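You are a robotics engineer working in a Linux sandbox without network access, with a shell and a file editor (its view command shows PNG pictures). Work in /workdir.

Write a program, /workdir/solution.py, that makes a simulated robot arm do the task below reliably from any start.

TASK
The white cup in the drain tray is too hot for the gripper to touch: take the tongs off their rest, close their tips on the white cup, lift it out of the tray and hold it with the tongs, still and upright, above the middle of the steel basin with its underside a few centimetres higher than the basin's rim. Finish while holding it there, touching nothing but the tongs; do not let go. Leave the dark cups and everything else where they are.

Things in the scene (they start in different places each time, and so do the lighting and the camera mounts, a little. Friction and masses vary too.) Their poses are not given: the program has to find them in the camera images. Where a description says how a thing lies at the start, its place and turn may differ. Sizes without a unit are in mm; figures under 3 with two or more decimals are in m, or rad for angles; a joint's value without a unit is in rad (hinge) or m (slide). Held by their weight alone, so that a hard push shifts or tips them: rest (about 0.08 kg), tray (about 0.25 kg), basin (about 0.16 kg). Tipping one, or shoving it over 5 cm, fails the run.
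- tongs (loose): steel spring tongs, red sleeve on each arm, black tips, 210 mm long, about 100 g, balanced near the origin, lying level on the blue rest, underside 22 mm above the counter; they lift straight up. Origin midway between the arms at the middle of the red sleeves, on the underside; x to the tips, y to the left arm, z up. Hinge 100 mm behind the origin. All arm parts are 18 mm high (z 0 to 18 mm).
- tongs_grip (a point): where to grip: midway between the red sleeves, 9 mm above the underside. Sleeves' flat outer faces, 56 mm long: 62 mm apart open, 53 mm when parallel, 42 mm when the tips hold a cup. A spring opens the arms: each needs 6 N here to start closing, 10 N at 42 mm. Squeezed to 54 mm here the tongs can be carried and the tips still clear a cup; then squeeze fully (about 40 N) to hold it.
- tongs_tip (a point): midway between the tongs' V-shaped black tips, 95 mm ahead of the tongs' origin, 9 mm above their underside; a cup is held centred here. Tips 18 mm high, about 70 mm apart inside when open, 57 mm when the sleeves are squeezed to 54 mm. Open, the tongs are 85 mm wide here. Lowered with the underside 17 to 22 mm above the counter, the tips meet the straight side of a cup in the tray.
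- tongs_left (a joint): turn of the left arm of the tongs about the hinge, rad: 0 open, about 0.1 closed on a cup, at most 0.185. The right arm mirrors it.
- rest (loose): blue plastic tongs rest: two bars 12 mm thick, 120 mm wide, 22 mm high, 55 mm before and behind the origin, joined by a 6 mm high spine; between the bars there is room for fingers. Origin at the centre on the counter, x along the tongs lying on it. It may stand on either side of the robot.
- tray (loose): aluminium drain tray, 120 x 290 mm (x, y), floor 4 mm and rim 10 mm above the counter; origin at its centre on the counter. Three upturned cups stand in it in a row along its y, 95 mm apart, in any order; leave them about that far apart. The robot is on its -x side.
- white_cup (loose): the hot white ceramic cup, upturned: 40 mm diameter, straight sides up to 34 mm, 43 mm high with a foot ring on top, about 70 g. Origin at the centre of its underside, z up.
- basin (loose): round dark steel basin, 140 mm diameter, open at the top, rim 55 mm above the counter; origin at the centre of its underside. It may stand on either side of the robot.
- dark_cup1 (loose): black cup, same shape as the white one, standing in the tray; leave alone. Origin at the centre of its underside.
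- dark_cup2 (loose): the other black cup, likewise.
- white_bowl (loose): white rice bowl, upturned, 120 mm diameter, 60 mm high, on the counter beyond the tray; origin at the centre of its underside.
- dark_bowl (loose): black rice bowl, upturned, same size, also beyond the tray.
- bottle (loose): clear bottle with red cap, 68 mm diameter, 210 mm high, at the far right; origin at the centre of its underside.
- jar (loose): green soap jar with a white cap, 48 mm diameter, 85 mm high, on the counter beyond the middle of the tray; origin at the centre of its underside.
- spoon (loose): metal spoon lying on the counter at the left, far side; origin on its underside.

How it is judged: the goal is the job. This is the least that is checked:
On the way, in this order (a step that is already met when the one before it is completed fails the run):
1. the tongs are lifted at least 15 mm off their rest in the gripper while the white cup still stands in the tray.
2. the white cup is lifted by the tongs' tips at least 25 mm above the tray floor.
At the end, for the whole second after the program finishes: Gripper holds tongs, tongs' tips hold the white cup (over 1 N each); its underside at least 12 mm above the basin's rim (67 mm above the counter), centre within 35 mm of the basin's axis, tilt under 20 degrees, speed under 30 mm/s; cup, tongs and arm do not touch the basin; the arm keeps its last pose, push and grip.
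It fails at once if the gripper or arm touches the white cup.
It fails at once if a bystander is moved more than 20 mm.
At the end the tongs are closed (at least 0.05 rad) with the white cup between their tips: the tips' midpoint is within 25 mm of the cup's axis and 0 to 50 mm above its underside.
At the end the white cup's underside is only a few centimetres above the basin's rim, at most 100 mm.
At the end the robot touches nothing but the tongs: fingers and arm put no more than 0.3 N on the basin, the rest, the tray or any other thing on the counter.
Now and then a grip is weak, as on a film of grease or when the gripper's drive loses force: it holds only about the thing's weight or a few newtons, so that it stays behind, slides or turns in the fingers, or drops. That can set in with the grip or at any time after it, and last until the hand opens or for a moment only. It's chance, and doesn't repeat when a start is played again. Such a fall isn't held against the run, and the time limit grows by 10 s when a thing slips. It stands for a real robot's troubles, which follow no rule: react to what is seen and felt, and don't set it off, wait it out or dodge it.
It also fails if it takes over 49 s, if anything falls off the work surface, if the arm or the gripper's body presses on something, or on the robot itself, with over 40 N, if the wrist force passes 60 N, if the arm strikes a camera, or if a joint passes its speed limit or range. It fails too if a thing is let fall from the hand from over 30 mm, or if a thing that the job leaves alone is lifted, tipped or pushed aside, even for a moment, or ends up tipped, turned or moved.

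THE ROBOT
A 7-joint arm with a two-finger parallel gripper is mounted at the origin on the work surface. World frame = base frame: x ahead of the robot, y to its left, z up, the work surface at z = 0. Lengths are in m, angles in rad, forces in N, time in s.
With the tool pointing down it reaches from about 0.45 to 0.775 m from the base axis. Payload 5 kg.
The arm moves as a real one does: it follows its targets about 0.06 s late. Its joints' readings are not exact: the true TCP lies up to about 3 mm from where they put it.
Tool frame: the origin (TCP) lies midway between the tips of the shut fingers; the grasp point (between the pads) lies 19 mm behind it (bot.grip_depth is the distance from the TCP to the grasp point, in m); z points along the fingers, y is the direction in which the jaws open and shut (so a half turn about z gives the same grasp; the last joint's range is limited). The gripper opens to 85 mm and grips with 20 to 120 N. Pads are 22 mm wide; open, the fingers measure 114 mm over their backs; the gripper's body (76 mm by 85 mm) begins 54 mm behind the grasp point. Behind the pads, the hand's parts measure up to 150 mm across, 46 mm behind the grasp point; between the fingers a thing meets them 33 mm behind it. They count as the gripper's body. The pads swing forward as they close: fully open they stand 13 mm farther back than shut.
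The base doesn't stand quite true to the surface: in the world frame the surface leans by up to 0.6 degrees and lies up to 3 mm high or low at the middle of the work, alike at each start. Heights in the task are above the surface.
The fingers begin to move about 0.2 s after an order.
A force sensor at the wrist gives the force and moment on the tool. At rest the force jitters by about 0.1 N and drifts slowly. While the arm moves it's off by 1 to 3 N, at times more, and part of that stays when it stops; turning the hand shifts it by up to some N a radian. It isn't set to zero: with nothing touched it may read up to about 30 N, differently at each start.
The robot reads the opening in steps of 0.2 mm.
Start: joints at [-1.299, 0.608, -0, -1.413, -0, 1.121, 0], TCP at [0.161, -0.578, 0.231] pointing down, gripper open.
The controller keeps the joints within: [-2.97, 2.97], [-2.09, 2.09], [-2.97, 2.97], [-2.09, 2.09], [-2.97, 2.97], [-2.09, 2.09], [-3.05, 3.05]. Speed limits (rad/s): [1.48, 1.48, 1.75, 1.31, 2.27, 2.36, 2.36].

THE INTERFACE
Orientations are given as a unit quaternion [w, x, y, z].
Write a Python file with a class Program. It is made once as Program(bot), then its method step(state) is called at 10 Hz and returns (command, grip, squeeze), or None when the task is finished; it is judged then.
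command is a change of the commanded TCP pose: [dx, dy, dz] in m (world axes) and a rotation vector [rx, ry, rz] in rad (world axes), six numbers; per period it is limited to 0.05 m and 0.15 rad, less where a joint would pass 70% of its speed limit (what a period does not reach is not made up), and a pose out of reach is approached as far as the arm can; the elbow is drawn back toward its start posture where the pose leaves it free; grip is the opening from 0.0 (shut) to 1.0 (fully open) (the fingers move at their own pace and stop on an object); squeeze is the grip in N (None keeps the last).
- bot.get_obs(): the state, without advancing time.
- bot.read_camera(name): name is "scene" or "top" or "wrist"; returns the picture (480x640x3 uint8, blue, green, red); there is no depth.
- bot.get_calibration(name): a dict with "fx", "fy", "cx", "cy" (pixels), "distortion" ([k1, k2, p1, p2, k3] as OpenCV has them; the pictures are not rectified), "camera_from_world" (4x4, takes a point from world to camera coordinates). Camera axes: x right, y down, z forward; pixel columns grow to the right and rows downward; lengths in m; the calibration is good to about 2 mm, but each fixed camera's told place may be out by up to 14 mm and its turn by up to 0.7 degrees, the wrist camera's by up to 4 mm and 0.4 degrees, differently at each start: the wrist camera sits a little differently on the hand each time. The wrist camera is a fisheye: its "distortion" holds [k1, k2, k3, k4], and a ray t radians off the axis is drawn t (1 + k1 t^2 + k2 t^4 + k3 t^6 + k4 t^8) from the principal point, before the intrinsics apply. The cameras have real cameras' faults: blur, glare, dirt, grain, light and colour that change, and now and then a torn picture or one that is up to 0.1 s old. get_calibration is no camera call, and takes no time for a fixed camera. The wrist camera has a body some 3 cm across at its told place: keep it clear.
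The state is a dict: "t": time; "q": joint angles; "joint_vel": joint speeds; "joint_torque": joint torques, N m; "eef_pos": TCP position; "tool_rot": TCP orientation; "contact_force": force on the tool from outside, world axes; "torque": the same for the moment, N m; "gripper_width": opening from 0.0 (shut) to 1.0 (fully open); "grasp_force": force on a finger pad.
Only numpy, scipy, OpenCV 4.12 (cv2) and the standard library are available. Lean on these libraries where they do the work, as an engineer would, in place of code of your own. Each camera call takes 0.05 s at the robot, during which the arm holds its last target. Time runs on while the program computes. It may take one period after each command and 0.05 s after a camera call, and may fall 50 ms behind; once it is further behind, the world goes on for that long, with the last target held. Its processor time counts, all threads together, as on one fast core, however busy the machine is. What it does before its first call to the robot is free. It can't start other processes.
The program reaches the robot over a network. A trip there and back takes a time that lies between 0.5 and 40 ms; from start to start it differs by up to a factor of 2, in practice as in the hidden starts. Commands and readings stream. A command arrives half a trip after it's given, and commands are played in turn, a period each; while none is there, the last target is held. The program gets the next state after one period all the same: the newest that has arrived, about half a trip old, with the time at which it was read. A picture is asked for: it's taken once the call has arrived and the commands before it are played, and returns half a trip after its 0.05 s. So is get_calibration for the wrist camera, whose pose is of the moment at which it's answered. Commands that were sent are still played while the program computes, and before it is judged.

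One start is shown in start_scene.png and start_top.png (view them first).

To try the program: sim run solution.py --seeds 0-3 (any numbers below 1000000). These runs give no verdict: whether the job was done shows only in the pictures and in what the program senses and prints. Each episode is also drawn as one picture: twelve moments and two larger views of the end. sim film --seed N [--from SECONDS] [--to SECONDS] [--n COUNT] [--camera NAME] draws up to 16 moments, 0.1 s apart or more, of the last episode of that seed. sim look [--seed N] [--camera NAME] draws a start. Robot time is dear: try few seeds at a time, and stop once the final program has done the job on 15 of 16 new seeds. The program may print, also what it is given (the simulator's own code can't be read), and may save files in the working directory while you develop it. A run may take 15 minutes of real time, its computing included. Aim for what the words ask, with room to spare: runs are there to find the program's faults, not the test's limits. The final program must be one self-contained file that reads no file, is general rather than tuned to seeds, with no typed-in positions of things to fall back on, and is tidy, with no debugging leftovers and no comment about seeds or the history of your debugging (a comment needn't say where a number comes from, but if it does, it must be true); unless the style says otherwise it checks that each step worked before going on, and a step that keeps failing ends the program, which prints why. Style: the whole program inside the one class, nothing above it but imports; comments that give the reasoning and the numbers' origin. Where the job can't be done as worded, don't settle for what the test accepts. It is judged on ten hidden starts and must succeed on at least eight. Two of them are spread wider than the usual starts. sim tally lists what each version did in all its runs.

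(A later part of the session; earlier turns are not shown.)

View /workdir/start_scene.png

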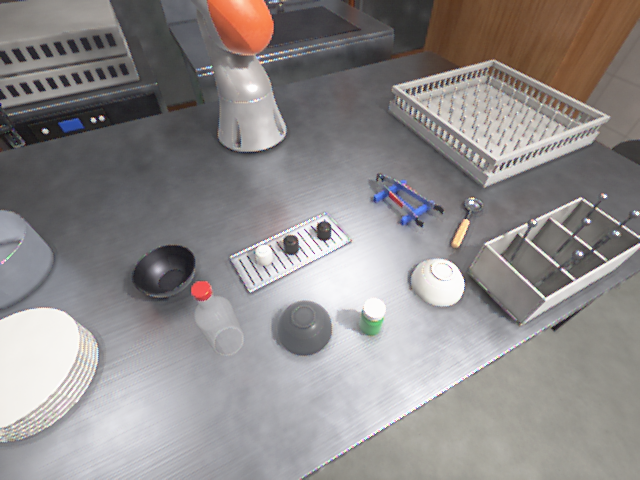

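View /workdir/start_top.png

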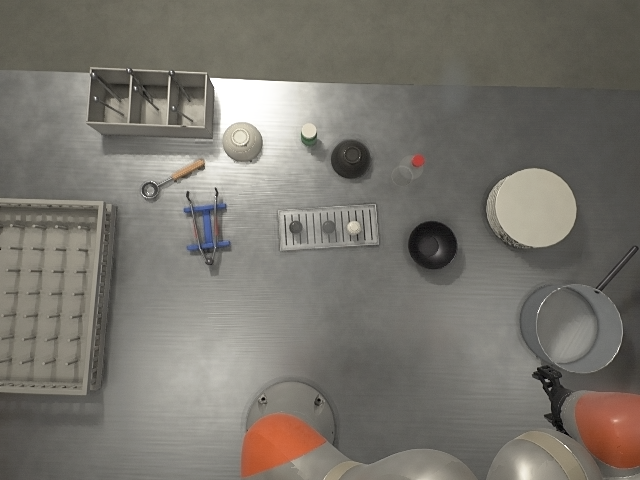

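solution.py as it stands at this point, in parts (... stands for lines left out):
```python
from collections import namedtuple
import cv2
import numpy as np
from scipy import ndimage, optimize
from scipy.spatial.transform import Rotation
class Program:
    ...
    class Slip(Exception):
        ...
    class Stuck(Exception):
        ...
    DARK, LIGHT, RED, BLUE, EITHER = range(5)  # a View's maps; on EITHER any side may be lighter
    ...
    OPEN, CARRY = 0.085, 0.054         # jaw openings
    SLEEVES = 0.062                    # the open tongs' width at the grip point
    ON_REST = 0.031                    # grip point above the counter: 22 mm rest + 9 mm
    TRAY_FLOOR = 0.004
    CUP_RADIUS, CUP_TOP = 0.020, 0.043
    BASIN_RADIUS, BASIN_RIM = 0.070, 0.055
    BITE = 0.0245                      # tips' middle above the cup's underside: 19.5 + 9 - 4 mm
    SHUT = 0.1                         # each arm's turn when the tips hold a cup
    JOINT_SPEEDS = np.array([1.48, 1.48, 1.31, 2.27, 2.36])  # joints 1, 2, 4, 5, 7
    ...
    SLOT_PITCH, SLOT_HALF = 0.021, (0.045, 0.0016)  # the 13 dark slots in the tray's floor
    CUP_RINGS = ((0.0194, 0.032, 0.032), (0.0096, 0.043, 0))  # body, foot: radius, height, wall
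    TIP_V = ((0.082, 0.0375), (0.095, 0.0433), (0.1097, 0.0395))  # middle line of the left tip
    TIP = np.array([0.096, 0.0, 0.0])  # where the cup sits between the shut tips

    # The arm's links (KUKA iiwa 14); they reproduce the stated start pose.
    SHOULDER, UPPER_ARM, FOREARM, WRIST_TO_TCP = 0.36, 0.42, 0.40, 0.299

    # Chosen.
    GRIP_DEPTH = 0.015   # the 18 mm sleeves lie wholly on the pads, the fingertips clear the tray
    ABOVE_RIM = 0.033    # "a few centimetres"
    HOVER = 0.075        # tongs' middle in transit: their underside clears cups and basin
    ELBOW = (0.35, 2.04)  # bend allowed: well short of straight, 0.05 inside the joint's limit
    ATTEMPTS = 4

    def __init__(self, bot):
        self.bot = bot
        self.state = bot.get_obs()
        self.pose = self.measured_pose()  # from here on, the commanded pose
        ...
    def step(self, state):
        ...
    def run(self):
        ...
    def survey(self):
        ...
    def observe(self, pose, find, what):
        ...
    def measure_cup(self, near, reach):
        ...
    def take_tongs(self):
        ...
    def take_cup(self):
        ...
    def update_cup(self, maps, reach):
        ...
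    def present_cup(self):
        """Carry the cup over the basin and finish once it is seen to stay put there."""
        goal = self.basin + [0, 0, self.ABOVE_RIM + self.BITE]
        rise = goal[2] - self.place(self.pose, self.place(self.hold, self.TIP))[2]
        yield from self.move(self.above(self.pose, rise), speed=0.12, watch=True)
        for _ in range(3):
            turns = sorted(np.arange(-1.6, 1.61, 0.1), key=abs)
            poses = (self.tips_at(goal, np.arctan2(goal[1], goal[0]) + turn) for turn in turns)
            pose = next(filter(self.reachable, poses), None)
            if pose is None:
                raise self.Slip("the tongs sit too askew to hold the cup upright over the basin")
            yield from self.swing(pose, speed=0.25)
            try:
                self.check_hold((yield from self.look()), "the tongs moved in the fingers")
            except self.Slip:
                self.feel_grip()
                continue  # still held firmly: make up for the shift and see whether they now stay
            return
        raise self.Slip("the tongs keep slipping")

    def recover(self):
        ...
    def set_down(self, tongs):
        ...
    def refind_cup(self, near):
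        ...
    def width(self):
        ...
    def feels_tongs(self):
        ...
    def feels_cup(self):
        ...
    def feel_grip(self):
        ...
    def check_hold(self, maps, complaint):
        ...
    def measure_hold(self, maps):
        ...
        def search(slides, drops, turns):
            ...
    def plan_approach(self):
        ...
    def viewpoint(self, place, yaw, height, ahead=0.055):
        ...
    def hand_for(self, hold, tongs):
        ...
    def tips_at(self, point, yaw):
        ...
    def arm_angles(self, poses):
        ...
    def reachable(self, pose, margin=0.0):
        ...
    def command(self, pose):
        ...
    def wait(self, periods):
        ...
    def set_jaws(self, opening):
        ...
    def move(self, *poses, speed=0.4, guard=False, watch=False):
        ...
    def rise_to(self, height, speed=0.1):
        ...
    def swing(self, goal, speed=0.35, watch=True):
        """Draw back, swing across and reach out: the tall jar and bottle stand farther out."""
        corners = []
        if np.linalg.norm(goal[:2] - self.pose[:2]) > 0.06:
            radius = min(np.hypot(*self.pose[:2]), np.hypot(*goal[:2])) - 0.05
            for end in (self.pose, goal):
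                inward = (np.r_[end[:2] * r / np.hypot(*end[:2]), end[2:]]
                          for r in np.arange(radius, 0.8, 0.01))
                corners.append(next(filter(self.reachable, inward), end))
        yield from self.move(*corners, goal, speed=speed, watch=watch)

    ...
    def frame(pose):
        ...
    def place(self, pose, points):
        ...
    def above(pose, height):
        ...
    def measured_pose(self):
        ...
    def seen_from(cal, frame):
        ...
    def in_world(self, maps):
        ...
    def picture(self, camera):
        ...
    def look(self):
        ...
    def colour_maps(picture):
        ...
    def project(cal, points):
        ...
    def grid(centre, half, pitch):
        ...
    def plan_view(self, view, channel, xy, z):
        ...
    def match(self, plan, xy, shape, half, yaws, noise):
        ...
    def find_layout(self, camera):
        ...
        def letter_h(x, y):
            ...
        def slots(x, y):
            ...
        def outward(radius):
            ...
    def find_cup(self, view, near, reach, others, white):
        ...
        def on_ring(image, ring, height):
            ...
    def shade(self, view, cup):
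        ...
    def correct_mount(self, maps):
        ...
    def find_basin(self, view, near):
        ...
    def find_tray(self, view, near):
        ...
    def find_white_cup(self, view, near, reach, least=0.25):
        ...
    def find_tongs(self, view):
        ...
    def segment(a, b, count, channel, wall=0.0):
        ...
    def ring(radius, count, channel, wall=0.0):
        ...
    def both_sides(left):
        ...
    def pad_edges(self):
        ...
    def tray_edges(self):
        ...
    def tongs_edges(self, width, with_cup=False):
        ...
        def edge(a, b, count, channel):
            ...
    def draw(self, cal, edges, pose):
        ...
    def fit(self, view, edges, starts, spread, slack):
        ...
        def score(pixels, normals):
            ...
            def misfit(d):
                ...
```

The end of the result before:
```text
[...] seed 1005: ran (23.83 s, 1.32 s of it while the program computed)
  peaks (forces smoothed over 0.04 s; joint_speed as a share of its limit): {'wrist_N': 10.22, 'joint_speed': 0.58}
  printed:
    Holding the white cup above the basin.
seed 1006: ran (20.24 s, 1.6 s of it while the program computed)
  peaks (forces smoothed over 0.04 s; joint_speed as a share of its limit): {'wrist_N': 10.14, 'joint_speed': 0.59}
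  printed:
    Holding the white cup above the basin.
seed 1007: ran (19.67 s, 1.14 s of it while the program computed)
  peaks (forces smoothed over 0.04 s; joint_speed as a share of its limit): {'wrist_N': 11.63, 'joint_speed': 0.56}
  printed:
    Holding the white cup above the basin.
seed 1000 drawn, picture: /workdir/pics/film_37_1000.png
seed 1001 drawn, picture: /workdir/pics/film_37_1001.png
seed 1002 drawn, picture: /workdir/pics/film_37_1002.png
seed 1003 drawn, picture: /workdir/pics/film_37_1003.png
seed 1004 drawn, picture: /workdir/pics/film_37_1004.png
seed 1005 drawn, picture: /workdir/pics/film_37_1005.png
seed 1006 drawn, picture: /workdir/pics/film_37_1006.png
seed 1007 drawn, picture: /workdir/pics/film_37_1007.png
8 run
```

```bash
cd /workdir; cat > ends.py <<'E'
import cv2,glob,sys,numpy as np
o=[]
for s in range(int(sys.argv[1]),int(sys.argv[2])+1):
    f=cv2.imread(sorted(glob.glob(f'pics/film_*_{s}.png'))[-1])
    a=np.vstack([f[0:225,0:300],f[450:675,900:1200]]);r=np.hstack([a,cv2.resize(f[675:,:600],(600,450))])
    o.append(cv2.putText(r,str(s),(310,440),0,1,(0,255,255),2))
cv2.imwrite('m.png',np.vstack([np.hstack(o[i:i+2]) for i in range(0,len(o),2)]))
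E
python3 ends.py 1000 1007
```

View /workdir/m.png

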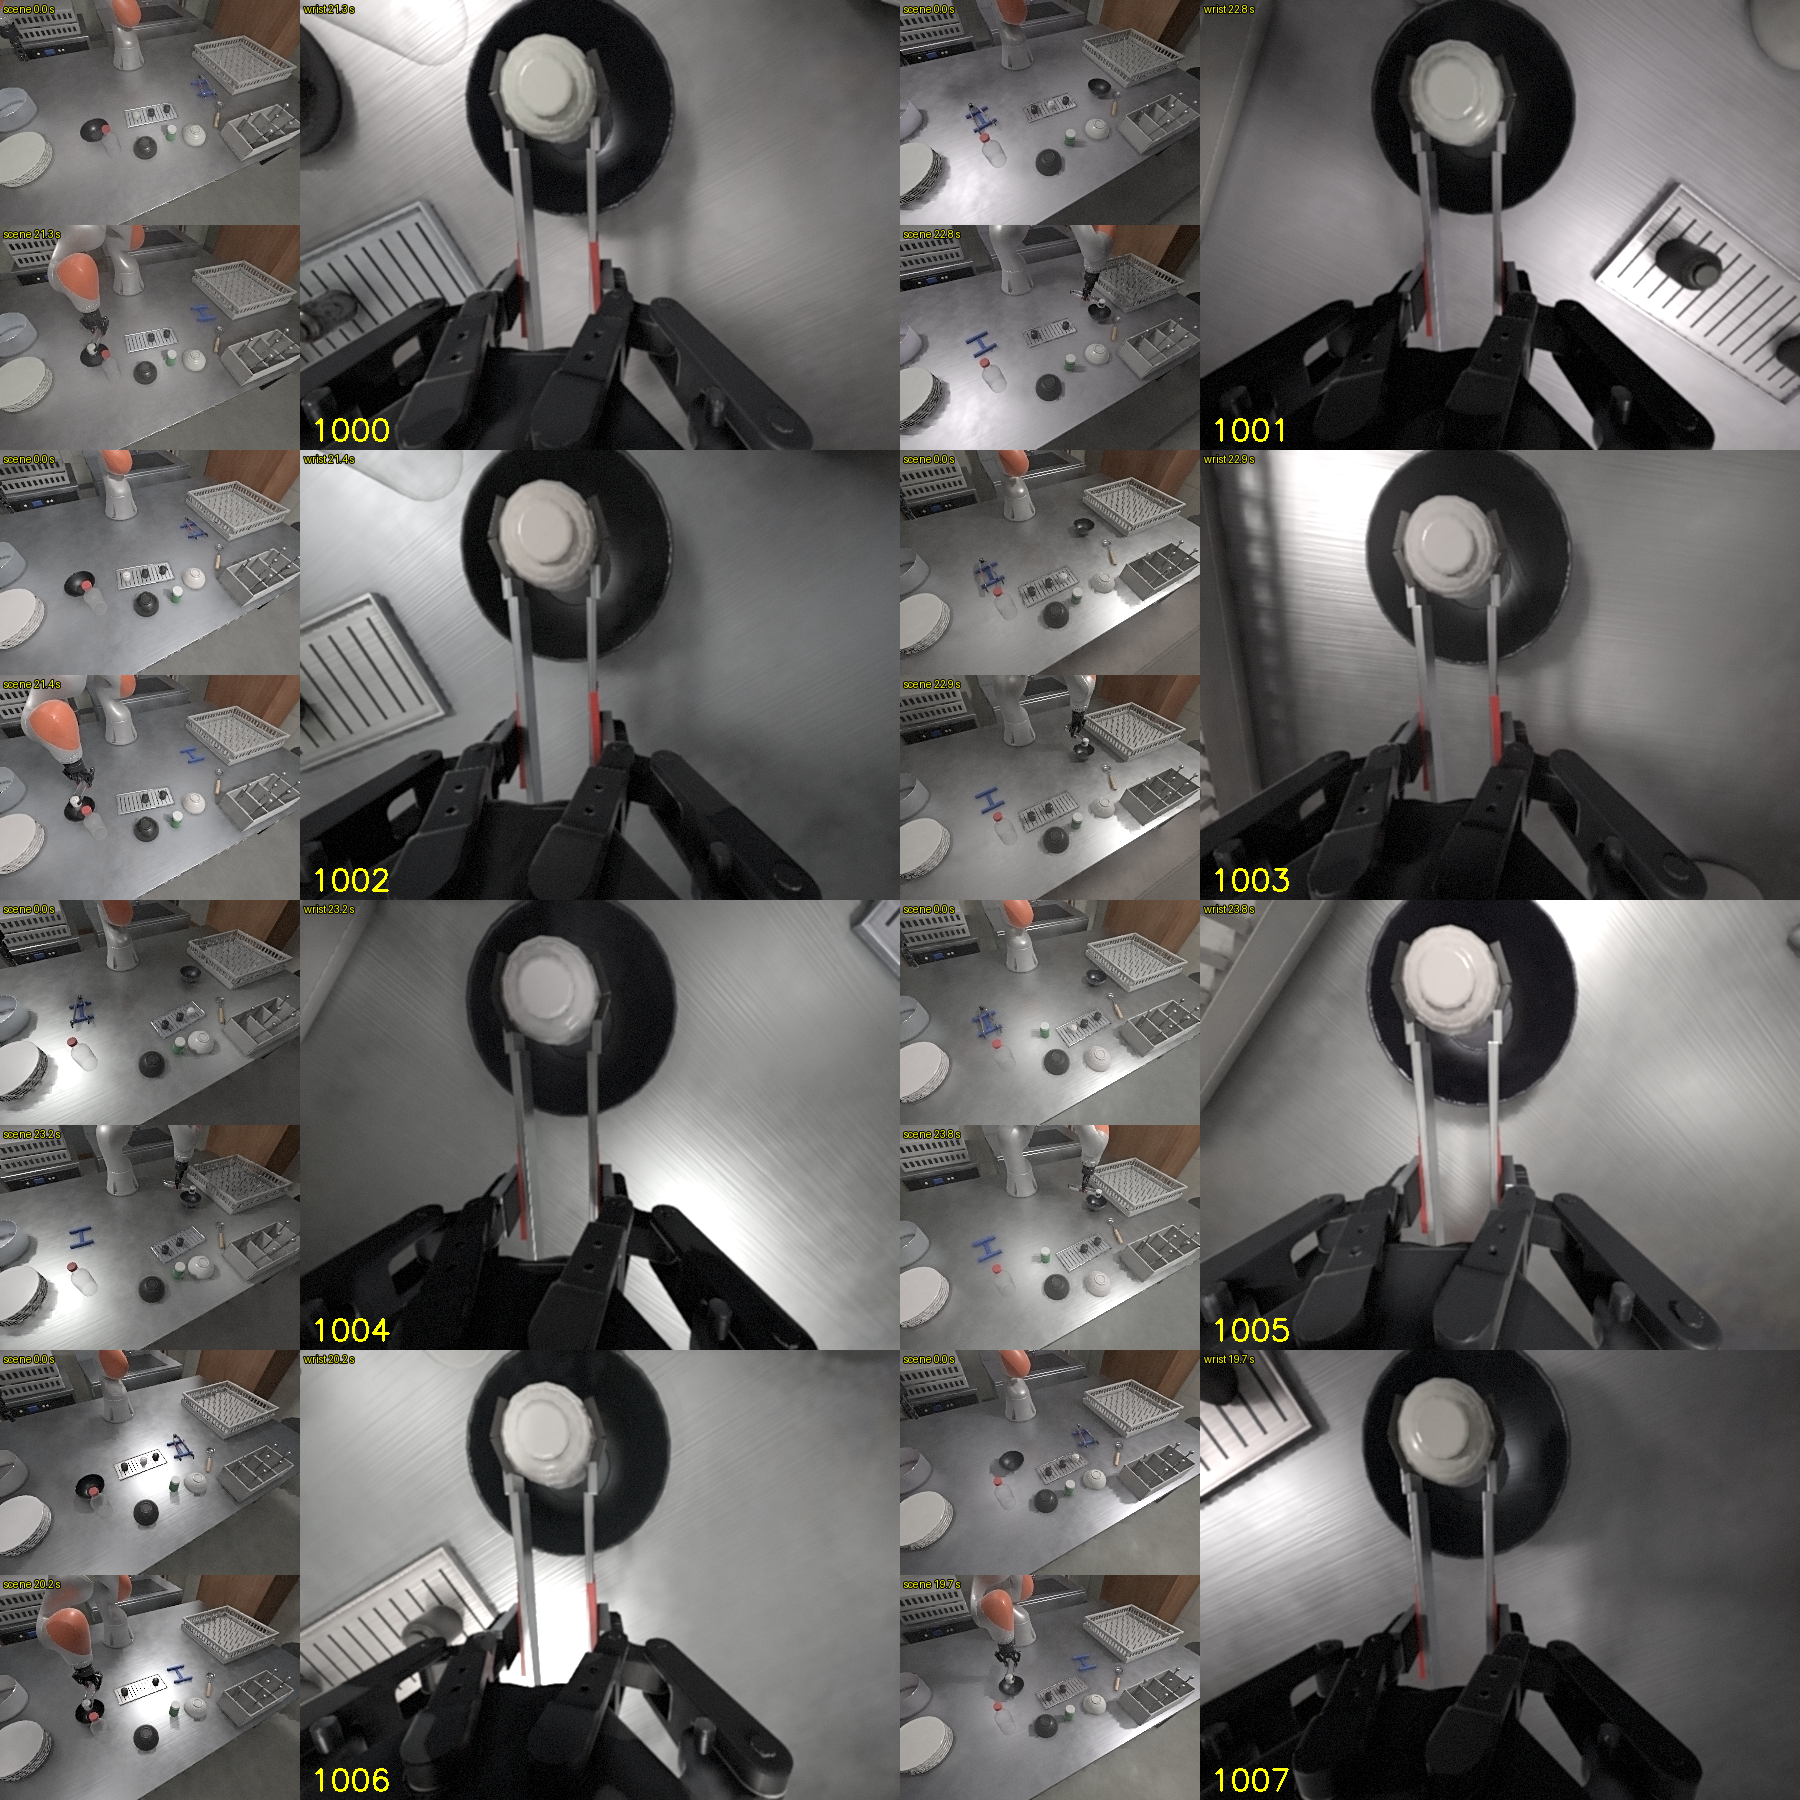

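```bash
cd /workdir; python3 - <<'E'
s=open('solution.py').read()
def rep(a,b,n=1):
    global s
    assert s.count(a)==n,(a,s.count(a))
    s=s.replace(a,b)
rep("    HOVER = 0.075        # tongs' middle in transit: their underside clears cups and basin\n",
"    HOVER = 0.080        # tongs' middle in transit: their underside clears the 60 mm bowls\n    SWING = 0.52         # the hand swings no farther out than this, in the inner part of its reach\n")
rep("radius = min(np.hypot(*self.pose[:2]), np.hypot(*goal[:2])) - 0.05","radius = min(np.hypot(*self.pose[:2]) - 0.05, np.hypot(*goal[:2]) - 0.05, self.SWING)")
rep('''        for _ in range(3):
            turns = sorted(np.arange(-1.6, 1.61, 0.1), key=abs)
            poses = (self.tips_at(goal, np.arctan2(goal[1], goal[0]) + turn) for turn in turns)
            pose = next(filter(self.reachable, poses), None)
''','''        # The tongs point straight outward, or as near to it as the reach allows at a near basin.
        outward = np.arctan2(goal[1], goal[0])
        yaws = sorted(outward + np.linspace(-2.2, 2.2, 45),
                      key=lambda yaw: abs(yaw - outward) + 0.2 * abs(yaw - self.pose[3]))
        for _ in range(3):
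            pose = next(filter(self.reachable, (self.tips_at(goal, yaw) for yaw in yaws)), None)
''')
open('solution.py','w').write(s)
E
python3 -m pyflakes solution.py; awk 'length>100{print FNR": "length}' solution.py; sed -n 440,870p solution.py; sim run solution.py --seeds 2000-2007; python3 ends.py 2000 2007
```

View /workdir/m.png

```text
        self.opening, widths = opening, [self.width()]
        while abs(widths[-1] - opening) > 0.001 and len(widths) < 20:
            yield from self.wait(1)
            widths.append(self.width())
            if len(widths) > 5 and np.ptp(widths[-3:]) < 0.0003:
                break

    def move(self, *poses, speed=0.4, guard=False, watch=False):
        """Go through poses on arcs about the base; return whether the last one was reached.

        guard: stop when something pushes back from below. watch: feel the grip all the way.
        """
        polar = np.array([[np.hypot(*p[:2]), np.arctan2(p[1], p[0]), *p[2:]]
                          for p in (self.pose, *poses)])
        u = np.linspace(0, len(poses), 30 * len(poses) + 1)
        r, bearing, z, yaw, lean = (np.interp(u, range(len(polar)), c) for c in polar.T)
        path = np.c_[r * np.cos(bearing), r * np.sin(bearing), z, yaw, lean]

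        # The controller drops what would take a joint past 70% of its speed, so stay under 60%.
        # Lean and yaw stand in for the wrist's joints, with factors that err on the slow side.
        base, lift, bend = self.arm_angles(path)
        joints = np.c_[base, lift, bend, 3 * lean, 1.2 * (yaw - base)]
        spans = np.c_[np.abs(np.diff(joints, axis=0)) / (0.6 * self.JOINT_SPEEDS),
                      np.linalg.norm(np.diff(path[:, :3], axis=0), axis=1) / speed].max(axis=1)
        times = np.r_[0, np.cumsum(spans + 1e-6)]
        ticks = np.linspace(0, times[-1], int(np.ceil(times[-1] / 0.1)) + 1)
        path = np.array([np.interp(ticks, times, c) for c in path.T]).T
        path = ndimage.uniform_filter1d(np.vstack([path, path[[-1, -1]]]), 3, axis=0,
                                        mode="nearest", origin=1)[1:]  # ease in and out

        unloaded = self.state["contact_force"][2]
        for pose in path:
            if guard and self.state["contact_force"][2] - unloaded > 10:  # motion alone gives 3 N
                yield self.command(self.above(self.measured_pose(), 0.001))
                return False
            if watch:
                try:
                    self.feel_grip()
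                except self.Slip:
                    yield self.command((self.pose + pose) / 2)  # brake over two periods
                    raise
            yield self.command(pose)
        return True

    def rise_to(self, height, speed=0.1):
        """Go straight up until the TCP is at least this high above the counter."""
        rise = max(0, self.counter + height - self.pose[2])
        yield from self.move(self.above(self.pose, rise), speed=speed)

    def swing(self, goal, speed=0.35, watch=True):
        """Draw back, swing across and reach out: the tall jar and bottle stand farther out."""
        corners = []
        if np.linalg.norm(goal[:2] - self.pose[:2]) > 0.06:
            radius = min(np.hypot(*self.pose[:2]) - 0.05, np.hypot(*goal[:2]) - 0.05, self.SWING)
            for end in (self.pose, goal):
                inward = (np.r_[end[:2] * r / np.hypot(*end[:2]), end[2:]]
                          for r in np.arange(radius, 0.8, 0.01))
                corners.append(next(filter(self.reachable, inward), end))
        yield from self.move(*corners, goal, speed=speed, watch=watch)

    # ------------------------------------------------------------------ frames

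    @staticmethod
    def frame(pose):
        matrix = np.eye(4)
        matrix[:3, :3] = Rotation.from_euler("ZYX", np.r_[pose[3:], 0, 0, 0][:3]).as_matrix()
        matrix[:3, 3] = pose[:3]
        return matrix

    def place(self, pose, points):
        """Points of a frame, expressed in the frame in which its pose is given."""
        matrix = self.frame(pose)
        return np.asarray(points) @ matrix[:3, :3].T + matrix[:3, 3]

    @staticmethod
    def above(pose, height):
        return pose + [0, 0, height, 0, 0]

    def measured_pose(self):
        tool = Rotation.from_quat(self.state["tool_rot"], scalar_first=True)
        hand = tool * Rotation.from_rotvec([np.pi, 0, 0])
        return np.r_[self.state["eef_pos"], hand.as_euler("ZYX")[:2]]

    @staticmethod
    def seen_from(cal, frame):
        """A calibration for points that are given in another frame."""
        return dict(cal, camera_from_world=cal["camera_from_world"] @ frame)

    def in_world(self, maps):
        return self.View(maps, self.seen_from(self.wrist, np.linalg.inv(self.frame(self.pose))))

    # ------------------------------------------------------------------ pictures

    def picture(self, camera):
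        """The median of three pictures, which drops a torn or stale one."""
        a, b, c = (self.bot.read_camera(camera) for _ in range(3))
        return np.maximum(np.minimum(a, b), np.minimum(np.maximum(a, b), c))

    def look(self):
        """Let the arm settle, then take the wrist picture as maps that ignore the exposure."""
        yield from self.wait(2)
        picture = cv2.medianBlur(self.picture("wrist"), 3)  # drops dead pixels
        self.state = self.bot.get_obs()
        if np.linalg.norm(self.state["eef_pos"] - self.pose[:3]) > 0.002:
            self.pose = self.measured_pose()  # the controller cut a move short
        return self.colour_maps(picture)

    @staticmethod
    def colour_maps(picture):
        b, g, r = cv2.split(picture.astype(np.float32))
        total = b + g + r + 30  # the 30 keeps the noise in black parts small
        light = np.log(total)
        return np.stack([-light, light, (3 * r - 1.5 * (g + b)) / total,
                         (3 * b - 1.5 * (g + r)) / total, light])

    @staticmethod
    def project(cal, points):
        """Pixels of an array of points of any shape (far quicker than cv2.projectPoints)."""
        matrix, k = cal["camera_from_world"], cal["distortion"]
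        p = np.asarray(points) @ matrix[:3, :3].T + matrix[:3, 3]
        off_axis = np.hypot(p[..., 0], p[..., 1]) + 1e-12
        if len(k) == 4:
            t, series = np.arctan2(off_axis, p[..., 2]), [*k[::-1], 1]
        else:  # the fixed cameras have no tangential distortion
            t, series = off_axis / p[..., 2], [k[4], k[1], k[0], 1]
        scale = t * np.polyval(series, t * t) / off_axis
        return p[..., :2] * scale[..., None] * [cal["fx"], cal["fy"]] + [cal["cx"], cal["cy"]]

    @staticmethod
    def grid(centre, half, pitch):
        axes = [c + pitch * np.arange(-round(h / pitch), round(h / pitch) + 1)
                for c, h in zip(centre, half)]
        return np.stack(np.meshgrid(*axes, indexing="ij"), axis=-1)

    def plan_view(self, view, channel, xy, z):
        """One map, resampled on a level grid."""
        pixels = self.project(view.cal, np.dstack([xy, np.full(xy.shape[:2], z)]))
        return cv2.remap(view.maps[channel], pixels.astype(np.float32), None, cv2.INTER_LINEAR,
                         borderMode=cv2.BORDER_REPLICATE)

    # ------------------------------------------------------------------ rough search

    def match(self, plan, xy, shape, half, yaws, noise):
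        """The [x, y, yaw] at which shape(x, y) correlates best with a plan view, and how well."""
        cells = self.grid((0, 0), half, xy[1, 0, 0] - xy[0, 0, 0])
        size = cells.shape[1::-1]
        variance = cv2.blur(plan * plan, size) - cv2.blur(plan, size) ** 2
        spread = np.sqrt(np.maximum(variance, 0)) + noise
        found = []
        for yaw in yaws:
            local = cells @ self.frame([0, 0, 0, yaw])[:2, :2]
            pattern = shape(local[..., 0], local[..., 1]).astype(np.float32)
            pattern = (pattern - pattern.mean()) / (pattern.std() * pattern.size)
            scores = cv2.filter2D(plan, -1, pattern) / spread
            found.append((np.r_[xy.reshape(-1, 2)[scores.argmax()], yaw], scores.max()))
        return max(found, key=lambda f: f[1])

    def find_layout(self, camera):
        """Rest, tray ([x, y, yaw]), basin and bottle ([x, y]), each with a score (1: clear)."""
        view = self.View(self.colour_maps(self.picture(camera)), self.bot.get_calibration(camera))
        xy = self.grid((0.57, 0), (0.37, 0.62), 0.003)  # all that the tongs can reach

        def letter_h(x, y):
            bars = (abs(abs(x) - 0.055) < 0.007) & (abs(y) < 0.06)
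            return bars | (abs(x) < 0.055) & (abs(y) < 0.011)

        blue = cv2.GaussianBlur(self.plan_view(view, self.BLUE, xy, 0.015), (0, 0), 0.8)
        rest, rest_score = self.match(blue - cv2.blur(blue, (41, 41)), xy, letter_h, (0.09, 0.09),
                                      np.radians(np.arange(-84, 85, 6)), 0.005)

        def slots(x, y):
            floor = (abs(x) < self.SLOT_HALF[0]) & (abs(y) < 6.5 * self.SLOT_PITCH)
            return floor * np.cos(2 * np.pi * y / self.SLOT_PITCH)

        dark = self.plan_view(view, self.DARK, xy, self.TRAY_FLOOR)
        lines = cv2.GaussianBlur(dark, (0, 0), 0.6) - cv2.GaussianBlur(dark, (0, 0), 2.5)
        lines /= np.sqrt(cv2.GaussianBlur(lines * lines, (0, 0), 4)) + 0.015
        tray, tray_score = self.match(lines, xy, slots, (0.11, 0.16),
                                      np.radians(np.arange(-36, 37, 3)), 0.05)

        # The basin: brightening outward all round its rim. The dark bowl looks alike, but it is
        # 10 mm less in radius, so edges inside the rim count against, and it is beyond the tray.
        light = cv2.GaussianBlur(self.plan_view(view, self.LIGHT, xy, self.BASIN_RIM), (0, 0), 1)
        slope = np.array(np.gradient(light))
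        slope /= np.hypot(*slope) + 0.02
        cells = self.grid((0, 0), (0.08, 0.08), 0.003)
        r = np.linalg.norm(cells, axis=2) + 1e-9

        def outward(radius):
            band = np.exp(-0.5 * ((r - radius) / 0.003) ** 2)
            return sum(cv2.filter2D(slope[i], -1, band / band.sum() * cells[..., i] / r)
                       for i in (0, 1))

        scores = outward(self.BASIN_RADIUS)
        scores -= 0.3 * cv2.dilate(np.maximum(outward(0.058), 0), np.ones((7, 7))) ** 3
        scores[(xy[..., 0] > tray[0] + 0.06) & (abs(xy[..., 1] - tray[1]) < 0.15)] = 0
        basin = xy.reshape(-1, 2)[scores.argmax()]

        # The bottle shows by its red cap. The arm's orange links stay nearer the base than 0.45 m.
        red = cv2.erode(self.plan_view(view, self.RED, xy, 0.205), np.ones((5, 5)))
        red = cv2.GaussianBlur(red, (0, 0), 2) * (xy[..., 0] > 0.45) * (xy[..., 1] < tray[1])
        bottle = xy.reshape(-1, 2)[red.argmax()]

        # The divisors are the scores that clear pictures give.
        return ((rest, rest_score / 0.8), (tray, tray_score / 0.48), (basin, scores.max() / 0.8),
                (bottle, red.max() / 0.5))

    def find_cup(self, view, near, reach, others, white):
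        """An upright cup (its underside) within reach of a pose, and how round its outline is.

        Edges count whichever side is lighter: the white cup may be as bright as the tray.
        """
        cells = self.grid((0, 0), reach, max(0.001, max(reach) / 70)).reshape(-1, 1, 2)
        centres = near[:2] + cells @ self.frame(near)[:2, :2].T
        eye = np.linalg.inv(view.cal["camera_from_world"])[:2, 3]
        light = view.maps[self.LIGHT]
        slopes = np.dstack(np.gradient(cv2.GaussianBlur(light, (0, 0), 1.2))[::-1])

        def on_ring(image, ring, height):
            rims = centres + ring[:, :2]
            z = near[2] + height - ring[:, 6] * (((eye - rims) * ring[:, :2]).sum(axis=2) > 0)
            pixels = self.project(view.cal, np.dstack([rims, z])).astype(np.float32)
            return cv2.remap(image, pixels, None, cv2.INTER_LINEAR)

        scores = 0
        for share, (radius, height, wall) in zip((0.6, 0.4), self.CUP_RINGS):
            ring = self.ring(radius, 48, self.EITHER, wall)
            slope = on_ring(slopes, ring, height)
            power = (slope ** 2).sum(axis=2) + 1e-12
            normals = self.draw(view.cal, ring, near[:3] + [0, 0, height])[1]
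            aligned = ((slope * normals).sum(axis=2) ** 2 / power) ** 4  # cos^8: 0.273 on average
            scores += share * ((aligned - 0.273) / 0.727 * power / (power + 0.01 ** 2)).mean(axis=1)
        if white:  # no dark slot can show within its outline, and it is no darker than the scene
            slots = cv2.morphologyEx(light, cv2.MORPH_BLACKHAT, np.ones((13, 13)))
            within = self.ring(0.016, 48, self.DARK)
            scores -= 2 * on_ring(np.clip((slots - 0.2) / 0.3, 0, 1), within, 0.034).mean(axis=1)
            scene = np.median(light[:300])  # the fingers fill the rows below
            scores -= np.maximum(scene - 0.5 - on_ring(light, within, 0.034).mean(axis=1), 0)
        for other in others:
            scores[np.linalg.norm(centres[:, 0] - other[:2], axis=1) < 0.03] = 0
        return np.r_[centres[scores.argmax(), 0], near[2]], scores.max()

    def shade(self, view, cup):
        """The log brightness of a cup's top."""
        top = self.grid(cup[:2], (0.01, 0.01), 0.002)
        return np.median(self.plan_view(view, self.LIGHT, top, cup[2] + self.CUP_TOP))

    # ------------------------------------------------------------------ measuring from the wrist
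    # Each find_ returns None if its score is nearer that of a wrong match than of a true one.
    # True matches score 0.6 to 0.9 in fit() and 0.35 to 0.7 in find_cup(); wrong ones up to 0.35
    # and 0.25. The slack of 60 to 70 pixels covers the fixed camera's error of up to 30 mm.

    def correct_mount(self, maps):
        """The camera's told place is up to 4 mm out; where it sees the open pads says how."""
        offset, score = self.fit(self.View(maps, self.told), self.pad_edges(), [np.zeros(3)],
                                 [.004, .004, .004], 24)
        if score > max(0.45, self.mount_score):
            self.wrist, self.mount_score = self.seen_from(self.told, self.frame(offset)), score

    def find_basin(self, view, near):
        """The middle of the basin's rim. Its outline is too soft to give the height well."""
        rim = self.ring(self.BASIN_RADIUS, 60, self.DARK)
        basin, score = self.fit(view, rim, [np.r_[near, self.BASIN_RIM]], [.03, .03, .002], 60)
        return basin if score > 0.45 else None

    def find_tray(self, view, near):
        """The tray's floor (the slots' spacing gives its height), the white cup, the dark cups."""
        starts = [np.r_[near[:2], self.TRAY_FLOOR, near[2] + a] for a in (-0.04, 0, 0.04)]
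        tray, score = self.fit(view, self.tray_edges(), starts, [.03, .03, .005, .1], 70)
        cups = []
        for white in (True, False, False):
            cups.append(self.find_cup(view, tray, (0.035, 0.145), cups, white)[0])
        cups.sort(key=lambda cup: self.shade(view, cup))
        lighter = self.shade(view, cups[2]) - self.shade(view, cups[1])  # 0.5 or more as a rule
        return (tray, cups[2], cups[:2]) if score > 0.45 and lighter > 0.15 else None

    def find_white_cup(self, view, near, reach, least=0.25):
        cup, score = self.find_cup(view, near, (reach, reach), self.dark_cups, white=True)
        return cup if score > least else None

    def find_tongs(self, view):
        """The open tongs near where they are expected or, failing that, anywhere in view."""
        edges = self.tongs_edges(self.SLEEVES)
        slant = 0.005 if self.undisturbed else 0.1
        starts = [self.tongs + [0, 0, 0, a, 0, 0] for a in np.arange(-0.18, 0.19, 0.03)]
        tongs, score = self.fit(view, edges, starts, [.03, .03, .01, .1, slant, slant], 30)
        if score < 0.6:
            # Two red stripes; weaker reds are the lens's colour fringes.
            xy = self.grid(self.tongs[:2], (0.2, 0.2), 0.001)
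            red = np.clip(self.plan_view(view, self.RED, xy, self.counter + 0.03) - 0.2, 0, 0.4)
            red = cv2.morphologyEx(red, cv2.MORPH_OPEN, np.ones((2, 2)))
            (x, y, yaw), _ = self.match(
                cv2.GaussianBlur(red, (0, 0), 2)[::2, ::2], xy[::2, ::2],
                lambda x, y: (abs(x) < 0.028) & (abs(abs(y) - 0.029) < 0.005), (0.05, 0.05),
                self.tongs[3] + np.arange(-1.55, 1.6, 0.1), 0.2)
            starts = [[x, y, self.counter + z, yaw + a, pitch, 0]
                      for z in (0.009, 0.02, self.ON_REST, 0.045)  # from the counter upward
                      for a in np.arange(-0.2, 0.21, 0.04) for pitch in (-0.2, 0, 0.2)]
            other, better = self.fit(view, edges, starts, [.03, .03, .01, .1, .1, .1], 20)
            if better > score:
                tongs, score = other, better
        return tongs if score > 0.4 else None

    # ------------------------------------------------------------------ edge models
    # A model has one row for each point on an edge: position, direction, the depth of the wall
    # below it, and the map that is higher to its left as seen from above.

    @staticmethod
    def segment(a, b, count, channel, wall=0.0):
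        a, b = np.array(a, float), np.array(b, float)
        points = a + (np.arange(count)[:, None] + 0.5) / count * (b - a)
        return np.c_[points, np.tile([*(b - a) / np.linalg.norm(b - a), wall, channel], (count, 1))]

    @staticmethod
    def ring(radius, count, channel, wall=0.0):
        a = np.linspace(0, 2 * np.pi, count, endpoint=False)
        return np.c_[radius * np.cos(a), radius * np.sin(a), 0 * a, -np.sin(a), np.cos(a),
                     np.tile([0, wall, channel], (count, 1))]

    @staticmethod
    def both_sides(left):
        return np.vstack([left, left * [1, -1, 1, -1, 1, -1, 1, 1]])

    def pad_edges(self):
        """The black 22 mm faces of the open pads, 13 mm behind the TCP and 2 mm thick."""
        y = self.OPEN / 2
        return self.both_sides(np.vstack([
            self.segment((-.009, y, .013), (.009, y, .013), 12, self.DARK),
            self.segment((-.011, y, .046), (-.011, y, .016), 12, self.DARK),
            self.segment((.011, y + .002, .016), (.011, y + .002, .046), 12, self.DARK)]))

    def tray_edges(self):
        """The ends of the slots, which no cup covers."""
        (x, w), edges = self.SLOT_HALF, []
        for y in np.arange(-6, 7) * self.SLOT_PITCH:
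            for s in (1, -1):
                edges += [self.segment((s * a, y + s * w, 0), (s * b, y + s * w, 0), 2, self.DARK)
                          for a, b in ((0.043, 0.03), (-0.03, -0.043))]
                end = (s * x, y - s * w, 0), (s * x, y + s * w, 0)
                edges.append(self.segment(*end, 1, self.DARK))
        return np.vstack(edges)

    def tongs_edges(self, width, with_cup=False):
        """The red sleeves, this far apart, and the black tips; the steel mirrors too much to use.

        The sleeves' corners and the tips' 3 mm thickness are measured in wrist pictures.
        """
        def edge(a, b, count, channel):
            return self.segment((*a, 0.009), (*b, 0.009), count, channel, wall=0.018)

        outer, inner = np.add(self.TIP_V, [0, 0.0015]), np.subtract(self.TIP_V, [0, 0.0015])
        tip = self.EITHER if with_cup else self.DARK  # the basin may be blacker than the tips
        arm = [edge((0.026, 0.0326), (-0.028, 0.0302), 16, self.RED),
               edge((-0.028, 0.0302), (-0.028, 0.0272), 3, self.RED),
               edge(outer[2], outer[1], 8, tip), edge(outer[1], outer[0], 8, tip),
               edge(inner[2], outer[2], 3, tip)]
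        if not with_cup:
            arm += [edge(inner[0], inner[1], 8, self.DARK), edge(inner[1], inner[2], 8, self.DARK)]
        arm = np.vstack(arm)
        # The arm turns about the hinge, 0.1 m behind the grip point.
        turn = [0, 0, 0, -self.SHUT if with_cup else min(0, width - self.SLEEVES) / 0.2]
        arm[:, :3] = self.place(turn, arm[:, :3] + [0.1, 0, 0]) - [0.1, 0, 0]
        arm[:, 3:6] = self.place(turn, arm[:, 3:6])
        if not with_cup:
            return self.both_sides(arm)
        rings = [self.ring(radius, 32, channel, wall) + np.r_[self.TIP[:2], z - self.BITE, [0] * 5]
                 for channel, (radius, z, wall) in zip((self.LIGHT, self.EITHER), self.CUP_RINGS)]
        return np.vstack([self.both_sides(arm), *rings])

    def draw(self, cal, edges, pose):
        """A model's pixels, and the unit normals toward the higher side of each edge."""
        cal = self.seen_from(cal, self.frame(pose))
        eye = np.linalg.inv(cal["camera_from_world"])[:3, 3]
        points, along = edges[:, :3].copy(), edges[:, 3:6]
        sight = eye - points
        wall_seen = sight[:, 0] * along[:, 1] > sight[:, 1] * along[:, 0]
        points[:, 2] -= edges[:, 6] * wall_seen  # then the wall's foot is the outline
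        pixels, onward = self.project(cal, [points, points + 1e-4 * along])
        tangent = onward - pixels
        return pixels, tangent[:, ::-1] * [1, -1] / np.linalg.norm(tangent, axis=1)[:, None]

    def fit(self, view, edges, starts, spread, slack):
        """Fit a model's pose; return it with a score (0: no edges there, 1: all there and sharp).

        Every start is tried with shifts of up to slack pixels, and the best is refined by least
        squares. spread is how far each coordinate of the pose is likely to be from its start.
        """
        channels = edges[:, 7].astype(int)
        either = channels == self.EITHER
        corner = np.array(view.maps.shape[:0:-1]) - 1
        slopes = np.zeros((len(view.maps), corner[1] + 1, corner[0] + 1, 2), np.float32)
        for c in set(channels):
            gy, gx = np.gradient(cv2.GaussianBlur(view.maps[c], (0, 0), 1.5))
            slopes[c, 1:-1, 1:-1] = (np.dstack([gx, gy])
                                     / (np.hypot(gx, gy) + 0.025)[..., None])[1:-1, 1:-1]

        def score(pixels, normals):
            i = np.clip(np.rint(pixels).astype(int), 0, corner)
            slope = slopes[channels, i[..., 1], i[..., 0]]
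            across = (slope * normals).sum(axis=-1)
            if either.any():
                across = np.where(either, 2 * across ** 2 - (slope ** 2).sum(axis=-1), across)
            return across.mean(axis=-1)

        shifts = self.grid((0, 0), (slack, slack), 2).reshape(-1, 1, 2)
        drawn = (self.draw(view.cal, edges, start) for start in starts)
        scores = np.array([score(pixels + shifts, normals) for pixels, normals in drawn])
        best_start, best_shift = np.unravel_index(scores.argmax(), scores.shape)
        start, shift = np.array(starts[best_start], float), shifts[best_shift]

        change, rows = np.zeros(len(start)), np.arange(len(edges))
        for reach, tolerance in ((8, 20), (6, 2), (4, 1), (3, 1)):  # pixels
            pixels, normals = self.draw(view.cal, edges, start + change * spread)
            steps = np.arange(-reach, reach + 0.1, 0.25)
            across = (pixels + shift)[:, None] + steps[:, None] * normals[:, None]
            profile = ndimage.map_coordinates(
                view.maps, [channels[:, None] + 0 * steps, across[..., 1], across[..., 0]], order=1,
                mode="nearest")
            rise = ndimage.gaussian_filter1d(profile, 4, axis=1, order=1, mode="nearest")
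            rise[either] = np.abs(rise[either])
            peak = (rise * np.exp(-0.35 * (steps / reach) ** 2)).argmax(axis=1)
            seen = across[rows, peak]
            in_picture = ((seen > 2) & (seen < corner - 2)).all(axis=1)
            weight = np.clip(rise[rows, peak] / 0.012, 0, 1) * in_picture  # faint edges count less

            def misfit(d):
                miss = ((self.draw(view.cal, edges, start + d * spread)[0] - seen) * normals).sum(1)
                robust = np.sign(miss) * tolerance * np.sqrt(np.log1p((miss / tolerance) ** 2))
                return np.r_[weight * robust, d]

            change = optimize.least_squares(misfit, change, method="lm", ftol=1e-2).x
seed 2000: ran (22.87 s, 2.73 s of it while the program computed)
  peaks (forces smoothed over 0.04 s; joint_speed as a share of its limit): {'wrist_N': 9.58, 'joint_speed': 0.57}
  printed:
    Holding the white cup above the basin.
seed 2001: ran (21.72 s, 2.18 s of it while the program computed)
  peaks (forces smoothed over 0.04 s; joint_speed as a share of its limit): {'wrist_N': 11.73, 'joint_speed': 0.59}
  printed:
    Holding the white cup above the basin.
seed 2002: ran (20.5 s, 1.49 s of it while the program computed)
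  peaks (forces smoothed over 0.04 s; joint_speed as a share of its limit): {'wrist_N': 10.17, 'joint_speed': 0.59}
  printed:
    Holding the white cup above the basin.
seed 2003: ran (20.56 s, 1.23 s of it while the program computed)
  peaks (forces smoothed over 0.04 s; joint_speed as a share of its limit): {'wrist_N': 10.68, 'joint_speed': 0.59}
  printed:
    Holding the white cup above the basin.
seed 2004: stopped at 49.00 s: out of time (49.0 s, 3.47 s of it while the program computed)
  peaks (forces smoothed over 0.04 s; joint_speed as a share of its limit): {'wrist_N': 13.3, 'joint_speed': 0.6}
  printed:
    At 14.4 s the tongs moved in the fingers; starting again from the tongs.
    At 29.0 s the tongs moved in the fingers; starting again from the tongs.
    At 43.2 s the tongs moved in the fingers; starting again from the tongs.
seed 2005: ran (21.97 s, 1.34 s of it while the program computed)
  peaks (forces smoothed over 0.04 s; joint_speed as a share of its limit): {'wrist_N': 11.8, 'joint_speed': 0.58}
  printed:
    Holding the white cup above the basin.
seed 2006: ran (24.07 s, 1.52 s of it while the program computed)
  peaks (forces smoothed over 0.04 s; joint_speed as a share of its limit): {'wrist_N': 8.84, 'joint_speed': 0.6}
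  printed:
    Holding the white cup above the basin.
seed 2007: ran (21.12 s, 0.97 s of it while the program computed)
  peaks (forces smoothed over 0.04 s; joint_speed as a share of its limit): {'wrist_N': 12.01, 'joint_speed': 0.59}
  printed:
    Holding the white cup above the basin.
seed 2000 drawn, picture: /workdir/pics/film_45_2000.png
seed 2001 drawn, picture: /workdir/pics/film_45_2001.png
seed 2002 drawn, picture: /workdir/pics/film_45_2002.png
seed 2003 drawn, picture: /workdir/pics/film_45_2003.png
seed 2004 drawn, picture: /workdir/pics/film_45_2004.png
seed 2005 drawn, picture: /workdir/pics/film_45_2005.png
seed 2006 drawn, picture: /workdir/pics/film_45_2006.png
seed 2007 drawn, picture: /workdir/pics/film_45_2007.png
8 run
```

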